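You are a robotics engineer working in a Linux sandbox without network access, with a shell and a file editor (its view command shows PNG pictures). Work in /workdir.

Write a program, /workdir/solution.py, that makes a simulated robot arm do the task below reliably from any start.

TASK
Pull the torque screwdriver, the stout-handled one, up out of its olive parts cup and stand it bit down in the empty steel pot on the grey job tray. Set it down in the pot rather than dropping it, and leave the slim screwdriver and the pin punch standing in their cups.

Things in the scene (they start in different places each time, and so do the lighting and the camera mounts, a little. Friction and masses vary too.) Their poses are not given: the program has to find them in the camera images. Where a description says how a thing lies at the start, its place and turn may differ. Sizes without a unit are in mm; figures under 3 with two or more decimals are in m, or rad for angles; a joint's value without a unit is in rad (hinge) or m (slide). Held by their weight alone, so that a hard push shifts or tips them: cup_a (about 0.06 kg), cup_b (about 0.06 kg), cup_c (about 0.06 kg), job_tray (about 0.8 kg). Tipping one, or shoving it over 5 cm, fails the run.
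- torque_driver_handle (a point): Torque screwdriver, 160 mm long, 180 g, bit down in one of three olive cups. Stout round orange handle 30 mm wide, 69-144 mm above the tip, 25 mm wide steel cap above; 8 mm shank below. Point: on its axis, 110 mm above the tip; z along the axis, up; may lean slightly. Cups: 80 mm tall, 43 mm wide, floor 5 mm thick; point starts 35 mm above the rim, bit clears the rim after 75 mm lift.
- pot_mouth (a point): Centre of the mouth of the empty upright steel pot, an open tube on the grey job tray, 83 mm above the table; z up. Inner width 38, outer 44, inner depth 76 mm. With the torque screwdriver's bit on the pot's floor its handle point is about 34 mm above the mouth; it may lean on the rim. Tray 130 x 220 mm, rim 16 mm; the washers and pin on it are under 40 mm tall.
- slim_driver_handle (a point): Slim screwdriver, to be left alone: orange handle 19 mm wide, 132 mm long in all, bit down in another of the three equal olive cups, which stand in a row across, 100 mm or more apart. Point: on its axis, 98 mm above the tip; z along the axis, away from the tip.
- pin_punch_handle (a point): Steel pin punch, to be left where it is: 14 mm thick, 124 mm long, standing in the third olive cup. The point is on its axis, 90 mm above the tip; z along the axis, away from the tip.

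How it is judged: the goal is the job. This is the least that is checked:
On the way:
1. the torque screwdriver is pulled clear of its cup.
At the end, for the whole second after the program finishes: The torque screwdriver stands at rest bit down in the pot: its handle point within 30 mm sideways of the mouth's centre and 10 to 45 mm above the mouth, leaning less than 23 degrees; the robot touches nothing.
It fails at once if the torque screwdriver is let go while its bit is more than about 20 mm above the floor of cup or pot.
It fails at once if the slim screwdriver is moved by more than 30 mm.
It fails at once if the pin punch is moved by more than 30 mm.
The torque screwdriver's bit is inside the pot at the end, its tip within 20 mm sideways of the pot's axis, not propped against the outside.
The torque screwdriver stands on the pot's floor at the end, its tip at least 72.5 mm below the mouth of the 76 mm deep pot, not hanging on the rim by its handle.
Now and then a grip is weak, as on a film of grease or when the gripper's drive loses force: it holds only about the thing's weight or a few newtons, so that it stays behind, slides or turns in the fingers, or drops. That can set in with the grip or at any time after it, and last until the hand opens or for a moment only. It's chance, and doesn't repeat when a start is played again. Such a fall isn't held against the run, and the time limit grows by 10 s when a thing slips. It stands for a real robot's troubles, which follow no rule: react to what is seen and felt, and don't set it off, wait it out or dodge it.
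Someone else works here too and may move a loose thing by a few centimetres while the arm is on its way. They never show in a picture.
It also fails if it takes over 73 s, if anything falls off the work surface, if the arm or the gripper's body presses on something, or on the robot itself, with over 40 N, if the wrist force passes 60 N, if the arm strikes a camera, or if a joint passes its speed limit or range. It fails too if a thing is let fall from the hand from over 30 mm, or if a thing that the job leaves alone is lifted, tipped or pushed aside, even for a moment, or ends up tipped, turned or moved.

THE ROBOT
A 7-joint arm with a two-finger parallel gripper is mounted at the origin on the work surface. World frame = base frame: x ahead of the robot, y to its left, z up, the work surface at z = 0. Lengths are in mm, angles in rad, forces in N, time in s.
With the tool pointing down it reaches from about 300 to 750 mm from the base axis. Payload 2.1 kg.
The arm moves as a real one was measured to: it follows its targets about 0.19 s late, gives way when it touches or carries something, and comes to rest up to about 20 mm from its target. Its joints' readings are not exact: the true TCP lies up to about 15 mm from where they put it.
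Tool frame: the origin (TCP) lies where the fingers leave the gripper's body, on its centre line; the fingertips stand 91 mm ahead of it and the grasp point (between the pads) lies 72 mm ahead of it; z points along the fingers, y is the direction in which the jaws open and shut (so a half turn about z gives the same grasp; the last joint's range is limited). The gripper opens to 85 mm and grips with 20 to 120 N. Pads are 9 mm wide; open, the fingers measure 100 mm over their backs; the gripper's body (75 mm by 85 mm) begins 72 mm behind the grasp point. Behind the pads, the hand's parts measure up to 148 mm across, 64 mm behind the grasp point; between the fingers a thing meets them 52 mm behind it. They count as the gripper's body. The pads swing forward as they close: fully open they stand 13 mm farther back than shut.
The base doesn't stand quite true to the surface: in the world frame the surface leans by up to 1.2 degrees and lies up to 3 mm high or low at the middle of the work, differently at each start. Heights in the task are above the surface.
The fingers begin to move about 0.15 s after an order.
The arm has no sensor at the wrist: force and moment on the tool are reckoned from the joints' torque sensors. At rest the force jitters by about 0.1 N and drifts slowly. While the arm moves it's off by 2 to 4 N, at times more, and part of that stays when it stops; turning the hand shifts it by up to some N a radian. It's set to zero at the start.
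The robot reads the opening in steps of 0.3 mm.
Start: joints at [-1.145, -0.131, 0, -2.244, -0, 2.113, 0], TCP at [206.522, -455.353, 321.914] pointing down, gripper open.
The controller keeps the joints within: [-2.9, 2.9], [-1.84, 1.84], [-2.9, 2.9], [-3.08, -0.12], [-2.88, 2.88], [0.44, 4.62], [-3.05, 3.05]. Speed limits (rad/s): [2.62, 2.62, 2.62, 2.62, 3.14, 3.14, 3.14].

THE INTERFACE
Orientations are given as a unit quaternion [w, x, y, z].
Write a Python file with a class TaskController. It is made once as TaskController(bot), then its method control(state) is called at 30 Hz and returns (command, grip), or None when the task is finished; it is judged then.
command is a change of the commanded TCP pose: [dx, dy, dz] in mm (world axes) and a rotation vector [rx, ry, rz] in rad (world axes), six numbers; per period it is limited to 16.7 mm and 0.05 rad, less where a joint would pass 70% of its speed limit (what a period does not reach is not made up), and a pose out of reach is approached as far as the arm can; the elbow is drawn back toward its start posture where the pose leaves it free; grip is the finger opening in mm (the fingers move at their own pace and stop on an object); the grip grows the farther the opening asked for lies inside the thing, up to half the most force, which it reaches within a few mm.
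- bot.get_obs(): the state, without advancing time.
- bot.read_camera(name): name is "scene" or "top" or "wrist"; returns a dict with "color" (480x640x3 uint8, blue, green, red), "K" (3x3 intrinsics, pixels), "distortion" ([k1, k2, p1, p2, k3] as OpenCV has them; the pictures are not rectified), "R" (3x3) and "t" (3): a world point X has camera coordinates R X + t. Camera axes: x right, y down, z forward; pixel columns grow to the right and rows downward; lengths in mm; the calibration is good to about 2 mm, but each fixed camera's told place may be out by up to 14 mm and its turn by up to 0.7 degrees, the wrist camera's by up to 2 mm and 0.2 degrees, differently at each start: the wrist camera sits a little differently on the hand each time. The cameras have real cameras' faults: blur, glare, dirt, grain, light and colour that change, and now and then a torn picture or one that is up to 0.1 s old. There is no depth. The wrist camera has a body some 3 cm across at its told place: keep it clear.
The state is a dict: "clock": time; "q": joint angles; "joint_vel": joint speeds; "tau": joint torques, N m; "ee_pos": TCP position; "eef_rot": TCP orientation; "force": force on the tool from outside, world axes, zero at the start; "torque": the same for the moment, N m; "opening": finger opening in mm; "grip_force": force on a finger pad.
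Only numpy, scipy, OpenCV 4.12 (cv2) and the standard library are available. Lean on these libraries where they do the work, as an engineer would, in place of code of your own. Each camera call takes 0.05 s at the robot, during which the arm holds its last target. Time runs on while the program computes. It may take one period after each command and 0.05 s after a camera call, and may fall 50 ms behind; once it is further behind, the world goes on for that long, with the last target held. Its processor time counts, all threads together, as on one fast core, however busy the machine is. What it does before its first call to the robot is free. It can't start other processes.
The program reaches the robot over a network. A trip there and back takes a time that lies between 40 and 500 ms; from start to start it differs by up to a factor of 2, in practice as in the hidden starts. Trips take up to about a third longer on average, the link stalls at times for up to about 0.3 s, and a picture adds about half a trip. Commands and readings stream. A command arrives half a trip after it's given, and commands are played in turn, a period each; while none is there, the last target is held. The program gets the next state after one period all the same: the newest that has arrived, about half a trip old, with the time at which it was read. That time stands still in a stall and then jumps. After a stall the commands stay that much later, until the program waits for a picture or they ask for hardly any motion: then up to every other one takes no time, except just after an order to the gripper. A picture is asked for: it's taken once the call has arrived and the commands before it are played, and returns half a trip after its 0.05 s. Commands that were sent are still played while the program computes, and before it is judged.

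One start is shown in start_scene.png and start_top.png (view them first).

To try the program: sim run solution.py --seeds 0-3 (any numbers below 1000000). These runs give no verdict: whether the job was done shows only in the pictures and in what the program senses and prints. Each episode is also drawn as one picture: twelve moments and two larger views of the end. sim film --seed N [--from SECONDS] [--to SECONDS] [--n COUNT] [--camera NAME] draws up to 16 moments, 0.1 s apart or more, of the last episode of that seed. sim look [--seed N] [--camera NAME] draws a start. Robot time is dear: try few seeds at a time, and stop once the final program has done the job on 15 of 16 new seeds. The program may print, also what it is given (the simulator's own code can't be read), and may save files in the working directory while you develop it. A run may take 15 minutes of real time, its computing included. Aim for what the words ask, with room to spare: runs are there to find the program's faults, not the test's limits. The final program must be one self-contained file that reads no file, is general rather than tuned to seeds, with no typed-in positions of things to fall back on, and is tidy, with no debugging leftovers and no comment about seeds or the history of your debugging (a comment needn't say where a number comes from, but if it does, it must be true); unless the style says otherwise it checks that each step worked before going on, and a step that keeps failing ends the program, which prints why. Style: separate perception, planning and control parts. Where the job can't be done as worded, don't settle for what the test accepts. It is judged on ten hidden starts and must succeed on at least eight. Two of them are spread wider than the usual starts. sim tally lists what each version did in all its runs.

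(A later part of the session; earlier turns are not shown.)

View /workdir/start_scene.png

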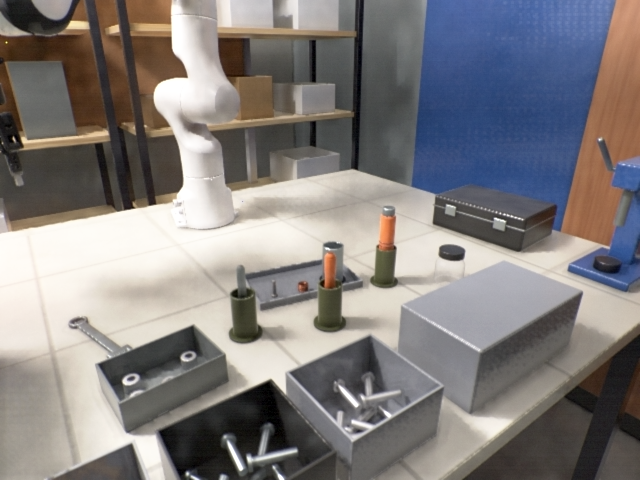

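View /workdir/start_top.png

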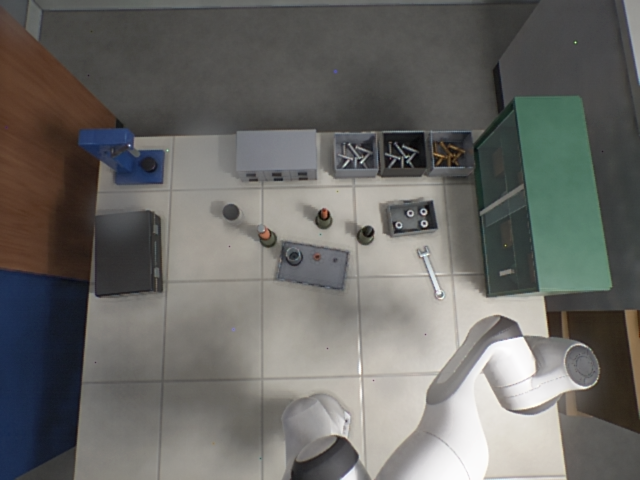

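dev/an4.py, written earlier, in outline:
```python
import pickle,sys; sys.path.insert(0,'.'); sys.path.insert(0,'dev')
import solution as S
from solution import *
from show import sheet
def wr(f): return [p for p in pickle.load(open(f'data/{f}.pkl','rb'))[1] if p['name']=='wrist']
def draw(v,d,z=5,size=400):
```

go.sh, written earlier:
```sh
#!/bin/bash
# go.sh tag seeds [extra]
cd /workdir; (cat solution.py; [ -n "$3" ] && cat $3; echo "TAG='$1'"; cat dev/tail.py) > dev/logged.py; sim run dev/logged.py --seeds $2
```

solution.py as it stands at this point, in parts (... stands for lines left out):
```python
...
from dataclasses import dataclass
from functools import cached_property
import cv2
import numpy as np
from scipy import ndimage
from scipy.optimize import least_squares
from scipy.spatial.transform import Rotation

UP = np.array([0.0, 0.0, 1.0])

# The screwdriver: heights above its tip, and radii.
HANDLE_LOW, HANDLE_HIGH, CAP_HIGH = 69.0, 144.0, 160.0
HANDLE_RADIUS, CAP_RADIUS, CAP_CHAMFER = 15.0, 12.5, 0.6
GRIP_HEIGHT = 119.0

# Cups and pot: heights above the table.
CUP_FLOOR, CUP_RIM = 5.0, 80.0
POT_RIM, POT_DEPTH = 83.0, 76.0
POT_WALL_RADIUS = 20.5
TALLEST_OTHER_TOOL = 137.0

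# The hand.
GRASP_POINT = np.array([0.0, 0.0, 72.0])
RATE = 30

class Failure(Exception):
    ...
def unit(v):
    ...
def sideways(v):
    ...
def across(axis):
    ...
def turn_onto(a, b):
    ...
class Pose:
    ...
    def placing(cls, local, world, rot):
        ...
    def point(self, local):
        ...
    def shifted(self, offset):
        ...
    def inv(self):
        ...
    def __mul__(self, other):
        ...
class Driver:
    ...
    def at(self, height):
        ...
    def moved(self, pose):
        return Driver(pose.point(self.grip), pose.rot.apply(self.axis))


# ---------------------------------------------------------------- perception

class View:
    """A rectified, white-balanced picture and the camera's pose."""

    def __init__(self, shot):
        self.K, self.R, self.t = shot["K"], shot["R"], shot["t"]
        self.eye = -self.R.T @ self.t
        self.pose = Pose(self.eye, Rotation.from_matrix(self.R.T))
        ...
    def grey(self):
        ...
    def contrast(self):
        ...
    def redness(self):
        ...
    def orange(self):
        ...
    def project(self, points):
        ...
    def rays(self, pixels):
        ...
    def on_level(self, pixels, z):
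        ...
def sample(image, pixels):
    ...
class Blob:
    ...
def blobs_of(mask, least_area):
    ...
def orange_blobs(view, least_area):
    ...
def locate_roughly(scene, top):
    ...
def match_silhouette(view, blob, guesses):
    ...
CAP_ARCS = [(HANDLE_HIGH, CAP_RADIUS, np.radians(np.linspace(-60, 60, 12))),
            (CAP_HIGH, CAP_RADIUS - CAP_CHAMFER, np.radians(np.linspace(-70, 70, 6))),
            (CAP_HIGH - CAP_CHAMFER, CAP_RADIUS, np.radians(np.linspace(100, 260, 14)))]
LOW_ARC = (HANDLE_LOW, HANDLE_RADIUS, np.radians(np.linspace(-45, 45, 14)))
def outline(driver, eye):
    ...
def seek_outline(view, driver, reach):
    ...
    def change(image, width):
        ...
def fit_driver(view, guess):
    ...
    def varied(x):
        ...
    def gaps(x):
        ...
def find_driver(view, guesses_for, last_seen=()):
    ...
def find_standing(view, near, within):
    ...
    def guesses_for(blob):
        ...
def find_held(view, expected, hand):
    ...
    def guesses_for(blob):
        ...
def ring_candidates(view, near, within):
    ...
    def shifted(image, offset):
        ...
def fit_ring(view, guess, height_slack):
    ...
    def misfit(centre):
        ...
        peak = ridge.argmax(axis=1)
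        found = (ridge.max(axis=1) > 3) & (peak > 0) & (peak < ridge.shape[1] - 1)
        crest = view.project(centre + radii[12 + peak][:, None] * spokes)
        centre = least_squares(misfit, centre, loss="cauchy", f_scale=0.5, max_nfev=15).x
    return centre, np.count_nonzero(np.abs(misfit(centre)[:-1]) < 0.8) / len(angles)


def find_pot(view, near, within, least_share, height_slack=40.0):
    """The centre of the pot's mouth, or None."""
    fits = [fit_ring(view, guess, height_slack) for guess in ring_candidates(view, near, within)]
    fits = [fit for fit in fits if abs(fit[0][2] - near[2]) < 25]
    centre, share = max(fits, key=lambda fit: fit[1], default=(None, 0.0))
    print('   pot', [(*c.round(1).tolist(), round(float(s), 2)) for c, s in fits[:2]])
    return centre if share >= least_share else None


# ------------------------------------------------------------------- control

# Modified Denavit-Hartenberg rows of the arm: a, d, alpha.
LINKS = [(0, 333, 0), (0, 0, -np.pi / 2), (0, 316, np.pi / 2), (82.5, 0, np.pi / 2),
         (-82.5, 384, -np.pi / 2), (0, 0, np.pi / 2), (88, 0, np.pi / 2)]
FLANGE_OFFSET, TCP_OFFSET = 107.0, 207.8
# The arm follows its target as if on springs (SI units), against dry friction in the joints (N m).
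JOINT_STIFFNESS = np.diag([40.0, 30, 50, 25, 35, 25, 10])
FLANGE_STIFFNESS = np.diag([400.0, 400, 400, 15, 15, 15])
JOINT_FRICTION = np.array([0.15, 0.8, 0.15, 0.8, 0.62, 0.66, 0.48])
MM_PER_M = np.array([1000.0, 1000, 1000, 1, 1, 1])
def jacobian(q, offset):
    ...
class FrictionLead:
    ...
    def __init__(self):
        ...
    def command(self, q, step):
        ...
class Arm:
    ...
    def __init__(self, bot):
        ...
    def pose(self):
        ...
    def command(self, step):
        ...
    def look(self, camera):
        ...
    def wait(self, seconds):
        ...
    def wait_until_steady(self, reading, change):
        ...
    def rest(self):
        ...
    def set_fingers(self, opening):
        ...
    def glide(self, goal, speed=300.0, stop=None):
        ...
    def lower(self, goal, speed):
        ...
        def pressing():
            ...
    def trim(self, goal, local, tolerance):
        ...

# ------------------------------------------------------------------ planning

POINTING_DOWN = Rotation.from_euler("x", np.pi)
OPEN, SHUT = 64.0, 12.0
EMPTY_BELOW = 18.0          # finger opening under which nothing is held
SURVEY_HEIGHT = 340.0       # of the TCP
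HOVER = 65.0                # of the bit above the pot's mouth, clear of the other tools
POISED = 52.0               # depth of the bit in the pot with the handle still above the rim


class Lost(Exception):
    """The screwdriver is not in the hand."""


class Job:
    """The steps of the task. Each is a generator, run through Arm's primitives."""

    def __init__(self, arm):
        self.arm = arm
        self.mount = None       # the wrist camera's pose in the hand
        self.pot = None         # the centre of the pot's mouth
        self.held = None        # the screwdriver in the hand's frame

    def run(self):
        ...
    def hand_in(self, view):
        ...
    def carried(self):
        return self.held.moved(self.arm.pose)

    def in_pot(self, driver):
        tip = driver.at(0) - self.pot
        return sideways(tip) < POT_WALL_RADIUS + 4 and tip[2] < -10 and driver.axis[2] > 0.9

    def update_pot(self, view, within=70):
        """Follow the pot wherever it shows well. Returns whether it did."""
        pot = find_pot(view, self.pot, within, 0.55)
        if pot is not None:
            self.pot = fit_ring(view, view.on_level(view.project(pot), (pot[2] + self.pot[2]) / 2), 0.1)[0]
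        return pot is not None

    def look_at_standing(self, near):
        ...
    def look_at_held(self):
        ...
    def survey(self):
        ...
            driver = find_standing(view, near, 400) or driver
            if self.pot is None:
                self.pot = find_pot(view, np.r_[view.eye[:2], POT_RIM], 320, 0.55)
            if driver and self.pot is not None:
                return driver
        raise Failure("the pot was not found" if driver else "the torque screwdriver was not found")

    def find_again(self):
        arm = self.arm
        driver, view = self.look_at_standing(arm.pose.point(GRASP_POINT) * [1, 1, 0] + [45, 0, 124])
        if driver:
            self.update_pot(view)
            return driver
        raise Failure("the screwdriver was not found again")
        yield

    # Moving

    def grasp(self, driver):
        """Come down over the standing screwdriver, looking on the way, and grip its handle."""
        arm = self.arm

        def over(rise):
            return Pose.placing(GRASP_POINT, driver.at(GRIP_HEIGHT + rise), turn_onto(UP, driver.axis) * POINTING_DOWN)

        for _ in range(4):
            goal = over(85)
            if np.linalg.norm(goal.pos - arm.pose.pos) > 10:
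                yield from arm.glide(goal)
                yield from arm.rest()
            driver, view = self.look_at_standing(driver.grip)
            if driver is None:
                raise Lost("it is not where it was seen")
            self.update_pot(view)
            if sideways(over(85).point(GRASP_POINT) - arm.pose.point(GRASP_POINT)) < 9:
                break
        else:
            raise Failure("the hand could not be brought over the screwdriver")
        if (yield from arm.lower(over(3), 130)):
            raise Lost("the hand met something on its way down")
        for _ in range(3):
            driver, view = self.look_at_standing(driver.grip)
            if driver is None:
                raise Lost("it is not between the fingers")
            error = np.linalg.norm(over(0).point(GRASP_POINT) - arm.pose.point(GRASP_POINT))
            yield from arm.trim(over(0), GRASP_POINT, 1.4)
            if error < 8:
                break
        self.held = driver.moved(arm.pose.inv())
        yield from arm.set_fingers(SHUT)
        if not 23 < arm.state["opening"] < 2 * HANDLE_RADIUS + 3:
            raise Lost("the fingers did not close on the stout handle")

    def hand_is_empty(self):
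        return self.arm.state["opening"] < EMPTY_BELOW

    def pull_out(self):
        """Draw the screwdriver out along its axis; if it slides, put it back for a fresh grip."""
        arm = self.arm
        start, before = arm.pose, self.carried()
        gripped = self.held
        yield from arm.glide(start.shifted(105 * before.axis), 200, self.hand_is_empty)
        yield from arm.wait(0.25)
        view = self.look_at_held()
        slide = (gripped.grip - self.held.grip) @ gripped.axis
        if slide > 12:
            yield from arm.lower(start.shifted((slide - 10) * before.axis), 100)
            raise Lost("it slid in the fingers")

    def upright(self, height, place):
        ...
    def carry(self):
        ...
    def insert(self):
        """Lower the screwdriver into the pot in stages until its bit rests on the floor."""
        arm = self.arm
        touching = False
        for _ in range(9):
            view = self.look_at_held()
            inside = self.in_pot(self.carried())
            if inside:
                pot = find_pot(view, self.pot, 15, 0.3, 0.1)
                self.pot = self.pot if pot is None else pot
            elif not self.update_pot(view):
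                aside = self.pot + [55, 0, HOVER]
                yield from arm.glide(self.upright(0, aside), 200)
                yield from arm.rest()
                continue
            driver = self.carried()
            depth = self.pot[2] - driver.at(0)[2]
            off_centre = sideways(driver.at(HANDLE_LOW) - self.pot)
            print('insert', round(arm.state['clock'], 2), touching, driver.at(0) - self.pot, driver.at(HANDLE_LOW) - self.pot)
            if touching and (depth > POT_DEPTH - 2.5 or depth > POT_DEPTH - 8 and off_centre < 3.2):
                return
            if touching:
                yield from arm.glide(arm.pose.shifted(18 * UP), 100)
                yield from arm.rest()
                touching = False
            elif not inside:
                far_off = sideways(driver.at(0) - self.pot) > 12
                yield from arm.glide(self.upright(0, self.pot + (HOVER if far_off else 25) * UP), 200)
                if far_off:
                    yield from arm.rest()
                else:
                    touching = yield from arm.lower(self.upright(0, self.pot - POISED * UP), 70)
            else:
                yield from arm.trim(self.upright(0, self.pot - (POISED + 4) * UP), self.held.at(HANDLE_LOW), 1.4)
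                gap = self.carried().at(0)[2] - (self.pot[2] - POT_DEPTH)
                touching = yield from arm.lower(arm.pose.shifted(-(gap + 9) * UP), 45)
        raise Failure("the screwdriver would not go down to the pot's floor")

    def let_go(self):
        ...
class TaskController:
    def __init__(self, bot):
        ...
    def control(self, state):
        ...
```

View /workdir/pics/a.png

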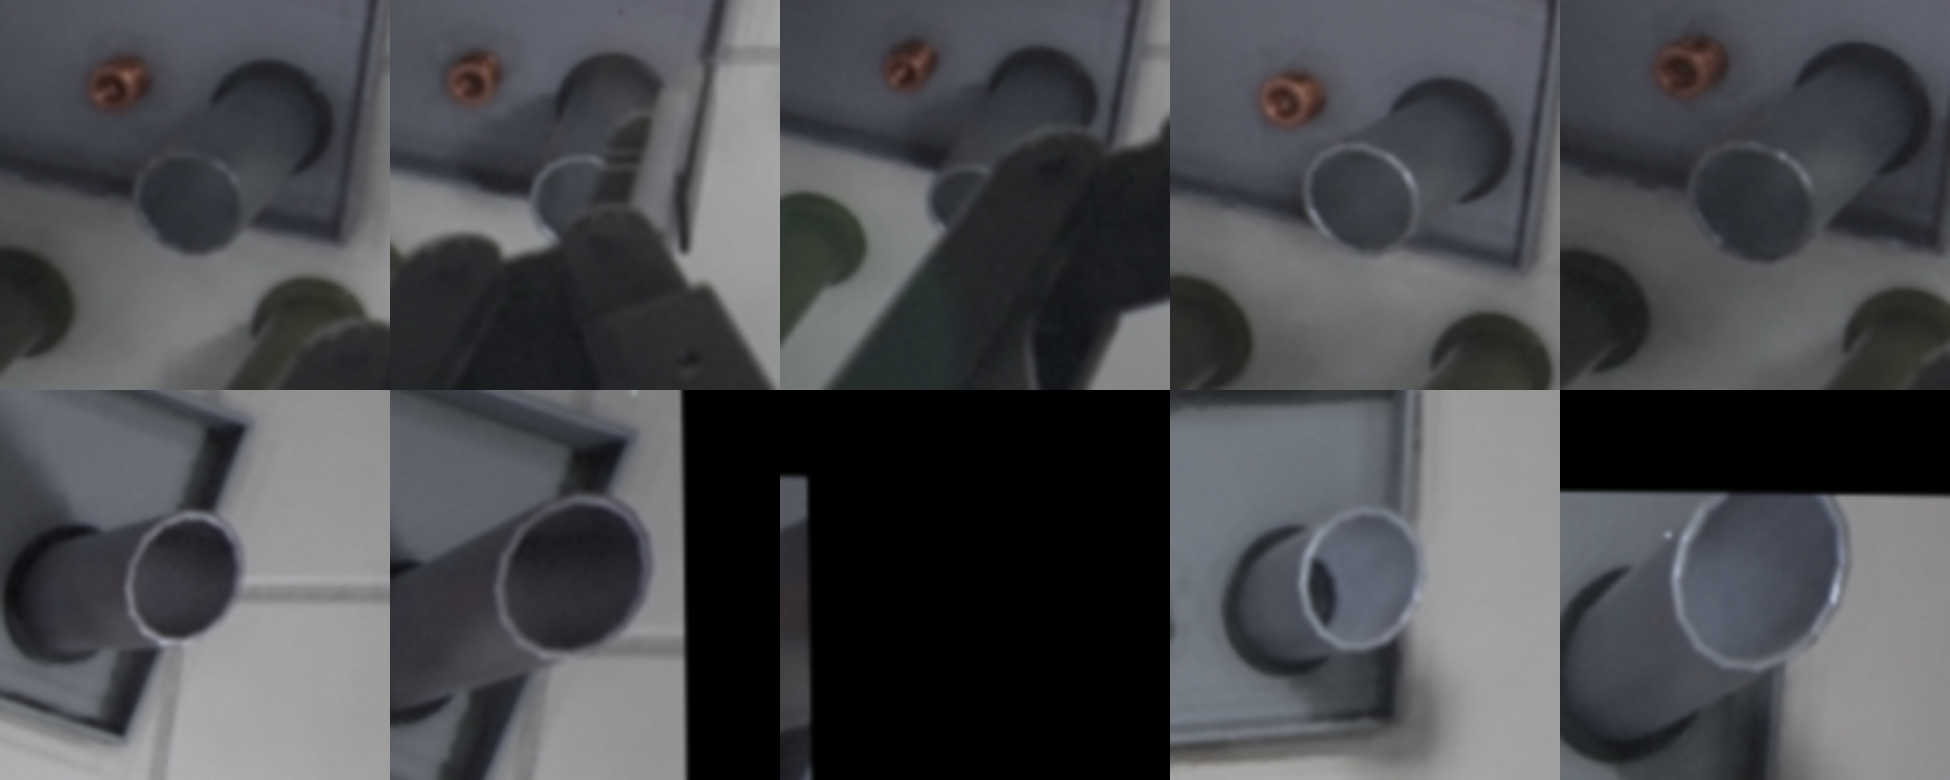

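```bash
cd /workdir; cat > dev/an10.py <<'E'
import sys,glob; sys.path.insert(0,'dev')
from an4 import *
for f in sorted(glob.glob('data/[bc]_*.pkl')):
  f=f[5:-4]; seen=[]
  for i,p in enumerate(wr(f)):
    v=View(p)
    if v.eye[2]<330: continue
    for g in ring_candidates(v,np.r_[v.eye[:2],83],300):
        c,s=fit_ring(v,g,40)
        if s<.36 or abs(c[2]-83)>25: continue
        a=np.linspace(0,6.28,24); P=c+np.array([15,18,20.5])[:,None,None]*np.c_[np.cos(a),np.sin(a),0*a]
        b,g,r=np.moveaxis(sample(v.bgr,v.project(P)),2,0)
        print(f,i,c.round(0),round(s,2),'olive %.2f'%np.median((g-b)/(g+20)),'grey %.0f'%np.median(g))
E
python3 dev/an10.py
```

```text
b_26848 0 [474. 145.  81.] 1.0 olive -0.10 grey 123
b_26848 1 [472. 147.  80.] 0.97 olive -0.10 grey 86
b_26848 3 [473. 147.  80.] 1.0 olive -0.09 grey 100
b_26848 4 [475. 146.  86.] 0.93 olive -0.09 grey 101
b_26848 9 [473. 147.  88.] 0.46 olive -0.06 grey 81
b_27586 0 [443. 118.  75.] 0.6 olive -0.09 grey 63
b_27586 1 [ 552. -170.   68.] 0.43 olive 0.14 grey 46
b_27586 1 [440. 125.  66.] 0.49 olive -0.09 grey 44
b_27586 3 [ 711. -128.   97.] 0.42 olive 0.01 grey 41
b_27586 3 [441. 123.  69.] 0.54 olive -0.09 grey 52
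b_27586 3 [ 552. -170.   69.] 0.49 olive 0.15 grey 44
b_27586 4 [446. 119.  81.] 0.94 olive -0.09 grey 81
b_27586 9 [444. 121.  84.] 0.51 olive -0.06 grey 83
b_27586 10 [576. -87. 101.] 0.4 olive 0.15 grey 59
b_27586 10 [440. 114. 102.] 0.4 olive -0.06 grey 84
b_27586 15 [444. 121.  81.] 0.5 olive -0.05 grey 75
b_30476 0 [568. -27.  84.] 1.0 olive -0.06 grey 83
b_30476 1 [567. -26.  83.] 1.0 olive -0.07 grey 89
b_30476 1 [653.  58.  62.] 0.44 olive 0.11 grey 87
b_30476 3 [567. -27.  84.] 1.0 olive -0.06 grey 89
b_30476 4 [568. -27.  83.] 0.92 olive -0.06 grey 91
b_30476 7 [566. -26.  88.] 0.44 olive -0.05 grey 110
b_30476 8 [567. -26.  84.] 0.53 olive -0.03 grey 91
b_30476 12 [566. -26.  89.] 0.54 olive -0.03 grey 92
b_30476 13 [567. -26.  79.] 0.57 olive -0.05 grey 85
c_25768 0 [433.  -8.  78.] 0.81 olive -0.09 grey 101
c_25768 1 [431.  -5.  77.] 0.54 olive -0.10 grey 82
c_25768 1 [ 852. -271.   58.] 0.42 olive -0.07 grey 61
c_25768 2 [432.  -6.  80.] 0.67 olive -0.10 grey 95
c_25768 5 [432.  -7.  79.] 0.74 olive -0.10 grey 96
c_25768 5 [ 793. -351.  104.] 0.36 olive -0.04 grey 37
c_25768 6 [436.  -8.  81.] 0.97 olive -0.09 grey 112
c_25768 9 [434.  -7.  91.] 0.62 olive -0.03 grey 98
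c_29162 0 [444. -10.  82.] 0.83 olive -0.03 grey 68
c_29162 1 [442. -10.  81.] 0.83 olive -0.03 grey 61
c_29162 1 [723.  67.  81.] 0.36 olive -0.03 grey 46
c_29162 4 [443. -10.  81.] 0.86 olive -0.02 grey 64
c_29162 5 [445.  -9.  84.] 1.0 olive -0.03 grey 95
c_29162 6 [444.  -9.  85.] 0.93 olive -0.03 grey 94
c_29162 9 [446.  -8.  82.] 0.54 olive -0.01 grey 84
c_29412 0 [507.  22.  95.] 0.69 olive -0.11 grey 52
c_29412 1 [508.  19.  88.] 0.83 olive -0.11 grey 52
c_29412 3 [510.  18.  86.] 0.86 olive -0.12 grey 55
c_29412 3 [493. 241.  59.] 0.44 olive 0.13 grey 61
c_29412 4 [510.  15.  83.] 0.82 olive -0.11 grey 86
c_29412 7 [573. -58. 105.] 0.38 olive 0.03 grey 39
c_29800 0 [452. 154.  85.] 1.0 olive -0.10 grey 82
c_29800 4 [455. 155.  87.] 0.85 olive -0.09 grey 99
c_29800 7 [449. 155. 101.] 0.44 olive -0.03 grey 94
c_30357 0 [563.  -5. 100.] 0.43 olive -0.07 grey 60
c_30357 2 [566. -11.  95.] 0.36 olive -0.04 grey 57
c_30357 4 [569. -12.  87.] 0.76 olive -0.07 grey 67
c_30357 4 [508. 198.  89.] 0.36 olive 0.00 grey 83
c_30357 5 [563.  -2. 101.] 0.47 olive -0.07 grey 58
c_30357 6 [563.  -2. 100.] 0.46 olive -0.06 grey 58
c_30357 8 [566.  -7.  93.] 0.65 olive -0.06 grey 60
c_30357 9 [569. -14.  82.] 0.9 olive -0.06 grey 86
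c_30357 12 [569. -13.  84.] 0.57 olive 0.01 grey 73
c_32282 0 [557.  63.  87.] 0.68 olive -0.12 grey 65
c_32282 1 [556.  64.  87.] 0.9 olive -0.12 grey 67
c_32282 1 [550. 217.  65.] 0.44 olive 0.14 grey 80
c_32282 3 [556.  64.  87.] 0.96 olive -0.12 grey 70
c_32282 4 [556.  63.  84.] 0.79 olive -0.11 grey 87
c_32282 7 [552.  65.  96.] 0.57 olive -0.01 grey 80
c_32282 7 [673. -50. 103.] 0.38 olive -0.02 grey 31
```

```bash
cd /workdir; python3 - <<'E'
s=open('solution.py').read()
def rep(a,b):
    global s
    assert s.count(a)==1,a
    s=s.replace(a,b)
def between(a,b,new):
    global s
    i=s.index(a); j=s.index(b,i); s=s[:i]+new+s[j:]
rep("HANDLE_RADIUS, CAP_RADIUS, CAP_CHAMFER = 15.0, 12.5, 0.6","HANDLE_RADIUS, CAP_RADIUS, CAP_CHAMFER = 15.15, 12.6, 0.6")
rep("POT_WALL_RADIUS = 20.5","POT_WALL_RADIUS = 20.43")
rep('''        return Driver(pose.point(self.grip), pose.rot.apply(self.axis))
''','''        return Driver(pose.point(self.grip), pose.rot.apply(self.axis))

    def at_range(self, eye, factor):
        """The screwdriver that looks alike from the eye, with its cap factor times as far away."""
        top = factor * (self.at(HANDLE_HIGH) - eye)
        ray = unit(self.at(HANDLE_LOW) - eye)
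        spare = (HANDLE_HIGH - HANDLE_LOW) ** 2 - np.sum(np.cross(top, ray) ** 2)
        if spare < 30 ** 2:
            return Driver(eye + factor * (self.grip - eye), self.axis)
        axis = unit(top - ray * (top @ ray - np.sign(self.axis @ ray) * np.sqrt(spare)))
        return Driver(eye + top - (HANDLE_HIGH - GRIP_HEIGHT) * axis, axis)
''')
between("def find_pot(","# ------------------------------------------------------------------- control",'''def is_olive(view, centre):
    """Whether a ring has the colour of a cup, whose rim is nearly the size of the pot's."""
    angles = np.linspace(0, 2 * np.pi, 24, endpoint=False)
    spokes = np.c_[np.cos(angles), np.sin(angles), np.zeros_like(angles)]
    points = centre + POT_WALL_RADIUS * np.array([0.75, 0.9, 1.0])[:, None, None] * spokes
    blue, green, _ = cv2.split(sample(view.bgr, view.project(points)))
    return np.median((green - blue) / (green + 20)) > 0.06


def find_pot(view, near, within):
    """The likeliest centre of the pot's mouth at the height of near, and the share of its rim that shows."""
    fits = [fit_ring(view, guess, 8.0) for guess in ring_candidates(view, near, within)]
    fits = [fit for fit in fits if abs(fit[0][2] - near[2]) < 25 and not is_olive(view, fit[0])]
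    print('   pot', [(*c.round(1).tolist(), round(float(s), 2)) for c, s in fits[:2]])
    return max(fits, key=lambda fit: fit[1], default=(None, 0.0))


''')
rep("The likeliest centre of the pot's mouth at the height of near, and","The likeliest centre of the pot's mouth, and")
rep("HOVER = 65.0 ","HOVER = 78.0 ")
rep('''        self.held = None        # the screwdriver in the hand's frame
''','''        self.pot_heights = []   # its height in the pictures that showed it well
        self.held = None        # the screwdriver in the hand's frame
        self.held_offsets = []  # where the pictures put its axis across the pads
''')
between("    def update_pot(","    def find_again(",'''    def update_pot(self, view, within=70, least_share=0.45):
        """Follow the pot wherever enough of its rim shows. Returns whether it did."""
        pot, share = find_pot(view, self.pot, within)
        if share < least_share:
            return False
        if share > 0.78:
            self.pot_heights.append(pot[2])
        height = np.mean(self.pot_heights[-3:] or POT_RIM)
        self.pot = fit_ring(view, view.on_level(view.project(pot), height), 0.1)[0]
        return True

    def look_at_standing(self, near):
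        for _ in range(3):
            view = self.arm.look("wrist")
            driver = find_standing(view, near, 90)
            if driver:
                return driver, view
        return None, view

    def look_at_held(self):
        """Measure how the screwdriver sits in the hand."""
        for _ in range(3):
            view = self.arm.look("wrist")
            if self.hand_is_empty():
                raise Lost("it slipped out of the fingers")
            hand = self.hand_in(view)
            driver = find_held(view, self.held.moved(hand), hand)
            if driver:
                break
        else:
            raise Failure("something is between the fingers, but it isn't seen to be the screwdriver")
        # Range is judged by size and is noisy; sliding and turning leave the axis where it crosses the pads.
        held, eye = driver.moved(hand.inv()), self.mount.pos
        offset = offset_across_pads(held)
        self.held_offsets.append(offset)
        self.held = h = held.at_range(eye, (np.median(self.held_offsets) - eye[0]) / (offset - eye[0]))
        arm = self.arm
        print('held', round(arm.state['clock'], 2), held.grip.round(1), h.grip.round(1), (h.axis * 57.3).round(1), h.at(0).round(1), round(arm.state['opening'], 1), round(arm.state['grip_force']), arm.state['force'].round(1))
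        return view

    def survey(self):
        """Find the screwdriver roughly with the fixed cameras, then it and the pot from the wrist."""
        arm = self.arm
        arm.grip = OPEN
        for _ in range(3):
            places = locate_roughly(arm.look("scene"), arm.look("top"))
            if places:
                break
        else:
            raise Failure("the fixed cameras show no orange handle")
        near = np.r_[places[0][:2], GRIP_HEIGHT + CUP_FLOOR]
        inward = -np.copysign(130, near[1])
        stations = [near[:2] + offset for offset in ((-25, 0), (-25, inward), (-90, -inward), (-140, inward))]
        driver, pot_found = None, False
        for _ in range(6):
            if not stations:
                break
            yield from arm.glide(Pose(np.r_[stations.pop(0), SURVEY_HEIGHT], POINTING_DOWN), 400)
            yield from arm.rest()
            view = arm.look("wrist")
            self.mount = arm.pose.inv() * view.pose
            driver = driver or find_standing(view, near, 400)
            if not pot_found:
                self.pot, share = find_pot(view, np.r_[view.eye[:2], POT_RIM], 320)
                pot_found = share > 0.55 and self.update_pot(view, 10)
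                if not pot_found and share > 0.4:
                    stations.insert(0, self.pot[:2] + (50, 0))
            if driver and pot_found:
                return driver
        raise Failure("the pot was not found" if driver else "the torque screwdriver was not found")

''')
rep('''class Lost(Exception):''','''def offset_across_pads(held):
    """Where the held screwdriver's axis passes the grasp point, along the hand's x."""
    return held.at(GRIP_HEIGHT + (GRASP_POINT - held.grip) @ held.axis)[0]


class Lost(Exception):''')
between("    def grasp(","    def hand_is_empty",'''    def grasp(self, driver):
        """Come down over the standing screwdriver, looking on the way, and grip its handle."""
        arm = self.arm
        floor = self.pot[2] - (POT_DEPTH if self.in_pot(driver) else POT_RIM - CUP_FLOOR)
        heights = [floor + GRIP_HEIGHT * driver.axis[2]]

        def look():
            """Range is judged by size and is noisy, so the handle's height is pooled over the pictures."""
            seen, view = self.look_at_standing(driver.grip)
            if seen is None:
                raise Lost("it is not where it was seen")
            heights.append(seen.grip[2])
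            self.update_pot(view)
            return seen.at_range(view.eye, (view.eye[2] - np.mean(heights)) / (view.eye[2] - seen.grip[2]))

        def over(rise):
            return Pose.placing(GRASP_POINT, driver.at(GRIP_HEIGHT + rise), turn_onto(UP, driver.axis) * POINTING_DOWN)

        def error(rise):
            return driver.at(GRIP_HEIGHT + rise) - arm.pose.point(GRASP_POINT)

        for _ in range(4):
            yield from arm.glide(over(85))
            yield from arm.rest()
            driver = look()
            if sideways(error(85)) < 11:
                break
        else:
            raise Failure("the hand could not be brought over the screwdriver")
        if (yield from arm.lower(over(2), 130)):
            raise Lost("the hand met something on its way down")
        for _ in range(3):
            driver = look()
            close = np.linalg.norm(error(0)) < 9
            yield from arm.trim(over(0), GRASP_POINT, 1.4)
            if close:
                break
        self.held = driver.moved(arm.pose.inv())
        self.held_offsets = [offset_across_pads(self.held)]
        print('grasp', heights, arm.pose.pos, self.held)
        yield from arm.set_fingers(SHUT)
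        if not 23 < arm.state["opening"] < 2 * HANDLE_RADIUS + 3:
            raise Lost("the fingers did not close on the stout handle")

''')
rep('''        slide = (gripped.grip - self.held.grip) @ gripped.axis
''','''        self.update_pot(view)
        slide = (gripped.grip - self.held.grip) @ gripped.axis
''')
between("            if inside:\n                pot = find_pot","                aside =",'''            if inside:
                self.update_pot(view, 10, 0.3)
            elif not self.update_pot(view):
''')
rep("far_off = sideways(driver.at(0) - self.pot) > 12","far_off = sideways(driver.at(0) - self.pot) > 22")
rep("depth > POT_DEPTH - 2.5 or depth > POT_DEPTH - 8 and off_centre < 3.2","depth > POT_DEPTH - 3 or depth > POT_DEPTH - 7 and off_centre < 3")
rep("touching, driver.at(0) - self.pot, driver.at(HANDLE_LOW) - self.pot)","touching, (driver.at(0) - self.pot).round(1), (driver.at(HANDLE_LOW) - self.pot).round(1), arm.pose.pos.round(1))")
open('solution.py','w').write(s)
E
dev/go.sh d 11-18 > log_d.txt; grep -v -e '   drv' -e '   pot' -e trim -e printed -e saved -e drawn log_d.txt | sed 's/np.float64//g'
```

```text
seed 11: ran (36.28 s, 1.24 s of it while the program computed)
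  peaks (forces smoothed over 0.04 s; joint_speed as a share of its limit): {'wrist_N': 7.98, 'joint_speed': 0.25}
       lower 11.4 [ 5.   2.4 -2.8] 0.5
    grasp [(121.68501735256238), (118.69888555365505), (125.35701404971117)] [580.77754553 -97.02494964 194.17735876] Driver(grip=array([ 1.06053558, -0.40251967, 71.69117152]), axis=array([-0.0069391 , -0.0060306 , -0.99995774]))
    held 17.57 [-0.  -0.9 69.5] [ 0.4 -1.  70.3] [ -0.9   0.2 -57.3] [  2.3  -1.4 189.3] 28.0 59 [ 1.4 -1.  -3.4]
    held 21.14 [-0.3 -0.9 69.2] [-0.1 -0.9 69.5] [ -0.9  -0.  -57.3] [  1.8  -0.9 188.5] 28.0 59 [ 2.1 -0.7 -1.4]
    insert 21.14 False [-6.2  4.  79.2] [ -5.8   3.7 148.2] [ 450.9 -114.6  346.2]
       lower 24.4 [-0.2 -0.6 -1.4] 1.1
    held 25.16 [ 0.9 -1.  71.6] [ 0.5 -1.  71. ] [ -0.8   0.2 -57.3] [  2.1  -1.5 189.9] 28.0 59 [ 1.1  0.5 -0.4]
    insert 25.16 False [  1.1  -4.4 -54.8] [ 1.1 -4.3 14.2] [ 455.9 -118.5  213.7]
       lower 28.3 [-0.3  0.2 11.1] 6.4
    held 30.23 [ 0.7 -1.  71.2] [ 0.7 -1.  71.2] [ -0.9  -0.  -57.3] [  2.5  -1.  190.1] 28.0 59 [ 0.3 -0.8  0.7]
    insert 30.23 True [  2.5  -0.4 -73.9] [ 1.9  0.2 -4.9] [ 455.5 -113.   194.7]
    final [ 5.98563569e+00  5.99696574e-02 -7.50059409e+01] [-0.92669936 -0.68711847 -6.35711369]
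    The screwdriver stands in the pot.
seed 12: ran (36.19 s, 1.32 s of it while the program computed)
  peaks (forces smoothed over 0.04 s; joint_speed as a share of its limit): {'wrist_N': 7.27, 'joint_speed': 0.27}
       lower 11.62 [-0.8 -2.1 -1.2] 1.2
    grasp [(128.355313305048), (121.64363479517068), (126.54300120815267)] [530.94431327 253.31781733 198.86197256] Driver(grip=array([-0.32401274,  0.56397326, 73.27678441]), axis=array([ 0.00463636,  0.02497833, -0.99967724]))
    held 16.79 [-1.6 -0.4 72.2] [-1.1 -0.5 73.3] [  0.1   1.1 -57.3] [ -1.2  -2.9 192.2] 28.2 59 [-0.6  0.  -2.1]
    held 20.32 [-1.1 -0.5 73.3] [-1.1 -0.5 73.3] [  0.2   0.9 -57.3] [ -1.6  -2.3 192.2] 28.2 59 [ 0.7  0.6 -1. ]
    insert 20.32 False [-6.7  4.5 76.9] [ -5.1   3.9 145.9] [474.9 132.7 354.3]
       lower 23.66 [-1.1  1.  -0.8] -0.2
    held 24.53 [-1.2 -0.5 73.3] [-1.2 -0.5 73.3] [  0.3   0.7 -57.3] [ -1.8  -2.  192.3] 28.2 59 [-1.4 -1.2 -1.1]
    insert 24.53 False [  2.3  -3.2 -52.9] [ 1.9 -2.7 16.1] [476.2 130.8 224.6]
       lower 27.81 [0.4 0.2 8.2] 5.2
    held 29.98 [-1.2 -0.5 73.2] [-1.2 -0.5 73.2] [  0.1   0.6 -57.3] [ -1.4  -1.8 192.2] 28.2 60 [-0.8  0.5  1.9]
    insert 29.98 True [  1.9   0.5 -76.6] [ 1.   1.  -7.6] [474.1 134.6 200.8]
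    final [  3.16507268   1.9329833  -78.83892923] [  2.46162415  -2.74905019 -10.00155768]
    The screwdriver stands in the pot.
seed 13: ran (35.17 s, 1.34 s of it while the program computed)
  peaks (forces smoothed over 0.04 s; joint_speed as a share of its limit): {'wrist_N': 6.4, 'joint_speed': 0.26}
       lower 12.55 [-0.9  0.2 -0.9] 0.5
    grasp [(126.3857064685717), (120.11916488500638), (125.55185379624345)] [585.24893534 165.07315081 197.08101203] Driver(grip=array([ 0.10663077, -0.43766198, 72.83701876]), axis=array([-6.21691786e-04,  7.34862096e-03, -9.99972805e-01]))
    held 17.04 [-2.5 -1.7 68.9] [-1.4 -1.9 70.8] [ -1.5   0.5 -57.3] [  1.6  -2.8 189.8] 27.7 58 [ 3.5 -0.9 -2.4]
    held 21.07 [-2.5 -1.7 69. ] [-2.5 -1.7 69. ] [ -1.8   0.6 -57.3] [  1.3  -2.9 187.9] 27.7 58 [ 2.9 -1.3 -1.7]
    insert 21.07 False [-2.8  0.  77.9] [ -2.3  -0.3 146.9] [ 420.5 -197.   351.1]
       lower 24.27 [-1.4  2.7 -0.1] -1.5
    held 25.02 [-2.6 -1.7 69.1] [-2.5 -1.7 69.3] [ -1.6   0.5 -57.3] [  0.8  -2.8 188.2] 27.7 58 [ 0.6 -1.5 -2.3]
    insert 25.02 False [ -2.1  -1.8 -52.3] [-1.7 -1.3 16.7] [ 420.7 -193.5  221.2]
       lower 28.04 [ 0.3 -0.4  9.8] 8.7
    held 29.73 [-2.5 -1.7 69. ] [-2.5 -1.7 69. ] [ -1.8   0.6 -57.3] [  1.2  -3.  188. ] 27.7 58 [1.7 0.  3.2]
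    insert 29.73 True [  2.   -1.  -74.9] [ 1.6 -0.4 -5.9] [ 423.1 -191.6  198.4]
    final [  4.80243059  -2.25591916 -82.4045862 ] [  0.94938395  -3.94399424 -13.53293431]
    The screwdriver stands in the pot.
seed 14: ran (34.18 s, 1.37 s of it while the program computed)
  peaks (forces smoothed over 0.04 s; joint_speed as a share of its limit): {'wrist_N': 6.72, 'joint_speed': 0.37}
       lower 10.53 [-1.8  1.9 -1.6] 1.9
    grasp [(119.1363060893421), (117.70774281066103), (127.93656933722838)] [712.54093718 -15.53488003 197.30575116] Driver(grip=array([ 1.10309153,  0.61667234, 74.61886093]), axis=array([ 0.00249998, -0.00355093, -0.99999057]))
    held 15.75 [-3.4 -1.3 70.5] [-1.4 -1.7 74.1] [ -0.7  -0.9 -57.3] [-1.000e-01  1.000e-01  1.931e+02] 26.4 58 [ 0.7  0.1 -3. ]
    held 19.43 [-3.3 -1.  70.4] [-3.3 -1.  70.4] [ -1.   -0.7 -57.3] [ -1.1   0.5 189.4] 26.4 58 [ 1.5  0.3 -2.5]
    insert 19.43 False [-5.5 -2.  76.1] [ -5.1  -0.9 145.1] [559.6  67.7 346.1]
       lower 22.65 [-1.6 -2.3 -0.5] 1.1
    held 23.37 [-3.7 -0.8 70.3] [-3.4 -0.9 70.9] [ -0.8  -0.5 -57.3] [ -1.7   0.2 189.9] 26.4 58 [ 0.3  0.6 -1. ]
    insert 23.37 False [  0.8  -3.9 -53. ] [ 0.6 -4.5 16. ] [562.4  64.4 217.5]
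       lower 26.54 [ 0.4 -0.6 10.7] 7.3
    held 28.35 [-5.  -0.8 67.9] [-3.7 -1.  70.3] [ -1.8  -0.6 -57.3] [  0.    0.3 189.2] 26.4 58 [-0.9  0.8  1. ]
    insert 28.35 True [  2.7   0.7 -73.4] [ 1.   0.2 -4.5] [561.7  69.3 196.4]
    final [  6.80044545  -0.49501451 -78.10321471] [-0.24881667  0.43008248 -9.47048127]
    The screwdriver stands in the pot.
seed 15: ran (32.89 s, 1.34 s of it while the program computed)
  peaks (forces smoothed over 0.04 s; joint_speed as a share of its limit): {'wrist_N': 5.78, 'joint_speed': 0.32}
       lower 9.86 [-1.8  0.3 -1.7] 0.2
    grasp [(117.92034893968024), (118.9399843480808), (123.09108365220817)] [ 708.9872841  -120.50239771  191.7498977 ] Driver(grip=array([ 0.19600306,  0.41787079, 71.5771413 ]), axis=array([ 0.00226775, -0.01575362, -0.99987333]))
    held 15.78 [-5.   1.7 66.3] [-2.6  1.4 70.7] [  5.4  -0.5 -57. ] [-13.8   2.5 189.2] 26.7 58 [-1.1 -0.4 -1. ]
    held 18.93 [-5.3  1.5 66. ] [-5.1  1.5 66.5] [  4.5  -0.4 -57.1] [-14.3   2.2 185.1] 26.7 58 [-2.1  0.8  0.9]
    insert 18.93 False [-9.6  2.3 79. ] [-10.    1.8 148. ] [566.8 -20.7 344.8]
       lower 22.06 [-1.2 -1.5 -0.5] -0.7
    held 22.67 [-5.5  1.6 66.1] [-5.2  1.6 66.5] [  4.3  -0.5 -57.1] [-14.2   2.6 185.1] 26.7 58 [-2.6  0.2  0.4]
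    insert 22.67 False [  1.6  -4.7 -52.5] [ 1.  -4.7 16.4] [576.2 -23.2 213.2]
       lower 25.71 [ 1.2 -0.5 12.9] 7.7
    held 27.33 [-5.6  1.4 65.8] [-5.4  1.4 66.1] [  4.2  -0.3 -57.1] [-14.1   2.  184.8] 26.7 58 [-1.5  0.1  1.3]
    insert 27.33 True [  3.2   0.2 -71.5] [ 1.8  0.1 -2.5] [576.1 -18.6 193.9]
    final [ 3.76423578e+00 -1.72709053e-02 -7.51038054e+01] [ 3.78133551 -0.00869552 -6.10380801]
    The screwdriver stands in the pot.
seed 16: ran (36.92 s, 1.28 s of it while the program computed)
  peaks (forces smoothed over 0.04 s; joint_speed as a share of its limit): {'wrist_N': 7.24, 'joint_speed': 0.29}
       lower 12.12 [-0.7 -2.8 -0.4] 0.3
    grasp [(119.94982060935357), (123.05757109389845), (127.01426773868002)] [648.51530491 157.92668545 195.76458571] Driver(grip=array([ 0.26878829,  1.24017326, 71.83349106]), axis=array([-0.00495213, -0.01775322, -0.99983014]))
    held 19.33 [-3.3  0.5 66.1] [-1.8  0.3 68.6] [ -1.1  -0.7 -57.3] [  0.4   1.6 187.6] 27.5 57 [ 0.9  1.6 -2.1]
    held 22.77 [-3.3  0.5 66. ] [-3.3  0.5 66.1] [ -1.5  -0.5 -57.3] [ -0.3   1.6 185. ] 27.5 57 [ 1.2  1.  -1.1]
    insert 22.77 False [-3.1 -2.8 77.4] [ -3.   -2.3 146.4] [545.9 157.3 347.4]
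       lower 26.01 [-1.6  0.7 -0.5] 0.5
    held 26.81 [-3.3  0.5 66.3] [-3.3  0.5 66.3] [ -1.3  -0.6 -57.3] [ -0.6   1.8 185.2] 27.5 57 [ 1.7  1.  -0.8]
    insert 26.81 False [  0.7  -0.5 -52.6] [ 0.8 -0.9 16.4] [547.3 159.2 217.6]
       lower 28.98 [-0.1 -0.2 12.1] 7.6
    held 30.95 [-3.3  0.5 66.1] [-3.3  0.5 66.2] [ -1.3  -0.6 -57.3] [ -0.5   1.7 185.1] 27.5 57 [0.7 0.3 2.3]
    insert 30.95 True [  2.   -0.7 -72.7] [ 1.6 -1.2 -3.7] [547.3 159.1 197.5]
    final [  8.37882813  -2.06148845 -81.4058556 ] [  1.29239664   0.6361542  -12.82374997]
    The screwdriver stands in the pot.
seed 17: ran (51.36 s, 1.93 s of it while the program computed)
  peaks (forces smoothed over 0.04 s; joint_speed as a share of its limit): {'wrist_N': 11.19, 'joint_speed': 0.39}
       lower 10.47 [-2.   0.5 -1.2] 2.8
    grasp [(120.36272743012287), (123.60672845454344), (125.6002821045516)] [ 682.3831362  -163.64836539  198.48577116] Driver(grip=array([9.57896788e-01, 7.24250375e-02, 7.49010414e+01]), axis=array([ 0.0095946 ,  0.00124999, -0.99995319]))
    held 15.38 [-2.3 -0.  69. ] [-0.9 -0.2 71.4] [ -2.1   0.4 -57.3] [  3.4  -1.  190.3] 28.0 59 [-0.1 -0.1 -2. ]
    held 19.27 [-1.7 -0.1 70.2] [-1.7 -0.1 70.2] [ -2.2   0.3 -57.3] [  2.9  -0.8 189.1] 28.0 59 [-0.4  0.2 -0.2]
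    insert 19.27 False [-5.2  5.  77.5] [ -4.8   4.4 146.5] [451.4  29.1 345.9]
       lower 22.56 [-0.7  0.6 -1. ] 0.6
    held 23.41 [-1.8 -0.1 70.5] [-1.8 -0.1 70.6] [ -1.7   0.3 -57.3] [  1.7  -0.7 189.6] 28.0 59 [-1.5  0.1  0.1]
    insert 23.41 False [ -0.6  -0.7 -53.4] [-0.1 -1.7 15.6] [454.9  26.3 215.4]
       lower 26.72 [ 0.8 -0.2 16.3] 11.4
    held 28.8 [-1.7 -0.1 70.3] [-1.7 -0.1 70.3] [ -2.1   0.3 -57.3] [  2.8  -0.8 189.2] 28.0 59 [-1.6 -1.2  2.5]
    insert 28.8 True [  2.4   1.8 -68.1] [1.8 0.6 0.9] [455.1  28.6 200.4]
    held 31.11 [-1.8 -0.1 70.6] [-1.7 -0.1 70.6] [ -1.7   0.2 -57.3] [  1.7  -0.6 189.6] 28.0 59 [-1.1 -0.5 -1.4]
    insert 31.11 False [  1.    1.9 -55.6] [ 1.4  0.8 13.4] [456.   29.1 213.3]
       lower 34.2 [ 0.1  0.1 16.4] 10.3
    held 36.04 [-1.8 -0.1 70.4] [-1.8 -0.1 70.4] [ -1.8   0.2 -57.3] [  2.   -0.6 189.4] 28.0 59 [-0.7 -1.2  1.2]
    insert 36.04 True [  1.3   0.2 -68.2] [ 0.9 -0.8  0.8] [454.3  27.5 200.5]
    held 38.04 [-1.9 -0.1 70.4] [-1.8 -0.1 70.5] [ -1.8   0.3 -57.3] [  1.9  -0.8 189.4] 28.0 59 [-0.7  0.1 -1. ]
    insert 38.04 False [  0.1   0.9 -53.2] [ 0.3 -0.2 15.8] [454.8  27.7 215.6]
       lower 40.08 [ 0.  -0.3 16.5] 12.2
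    held 41.99 [-1.7 -0.1 70.4] [-1.8 -0.1 70.2] [ -2.1   0.3 -57.3] [  2.5  -0.7 189.2] 28.0 59 [0.2 1.  1.7]
    insert 41.99 True [  2.3   0.1 -68. ] [ 1.5 -1.1  1. ] [454.7  27.5 200.5]
    held 44.13 [-1.8 -0.1 70.6] [-1.8 -0.1 70.6] [ -1.6   0.2 -57.3] [  1.4  -0.5 189.6] 28.0 59 [-0.2 -0.6 -1.5]
    insert 44.13 False [ -0.6   0.5 -54.8] [-0.1 -0.5 14.2] [454.7  27.7 214. ]
       lower 46.18 [ 0.1 -0.2 16.4] 11.7
    held 48.18 [-1.8 -0.1 70.3] [-1.8 -0.1 70.4] [ -1.9   0.3 -57.3] [  2.2  -0.7 189.3] 28.0 59 [ 0.3 -0.5  1.8]
    insert 48.18 True [  1.8   0.  -68.2] [ 1.2 -1.1  0.8] [454.6  27.5 200.5]
    Stopped: the screwdriver would not go down to the pot's floor
seed 18: ran (33.17 s, 1.38 s of it while the program computed)
  peaks (forces smoothed over 0.04 s; joint_speed as a share of its limit): {'wrist_N': 7.0, 'joint_speed': 0.21}
       lower 12.11 [ 4.4  1.2 -5.1] -0.8
    grasp [(123.88442135264418), (124.04435010067232), (128.0507696638248)] [ 545.51031201 -103.98243311  199.60736765] Driver(grip=array([-0.63431898, -1.09221018, 73.79049206]), axis=array([ 0.00624361, -0.00695589, -0.99995632]))
    held 16.26 [-2.  -1.  72.4] [-1.4 -1.1 73.5] [  0.1  -0.3 -57.3] [ -1.5  -0.5 192.5] 27.2 55 [ 1.5 -1.8 -1.8]
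    held 19.58 [-3.5 -0.8 70.1] [-2.2 -1.  72.4] [ -0.6  -0.2 -57.3] [ -0.9  -0.7 191.4] 27.2 55 [ 0.6 -2.5 -1.3]
    insert 19.58 False [-0.7  2.3 74. ] [ -0.9   2.7 143. ] [509.2 127.3 350. ]
       lower 22.67 [-2.4 -1.  -0.1] -0.7
    held 23.29 [-2.9 -0.9 71.9] [-2.5 -1.  72.6] [ -0.6  -0.3 -57.3] [ -1.3  -0.5 191.6] 27.2 55 [ 0.4 -3.2 -1.6]
    insert 23.29 False [ -1.1  -2.5 -52.3] [-0.9 -2.8 16.7] [508.2 123.  223.9]
       lower 26.2 [ 1.  -0.2 10.1] 8.4
    held 27.77 [-2.9 -0.9 71.4] [-2.9 -0.9 71.6] [ -0.8  -0.2 -57.3] [ -1.2  -0.5 190.6] 27.2 55 [-0.6 -1.9  2.6]
    insert 27.77 True [  1.8  -0.2 -73.7] [ 1.3 -0.6 -4.7] [509.3 126.4 201.4]
    final [  5.71674583  -2.64051153 -78.36948612] [ 2.16574947  0.98130233 -9.556167  ]
    The screwdriver stands in the pot.
8 run
```

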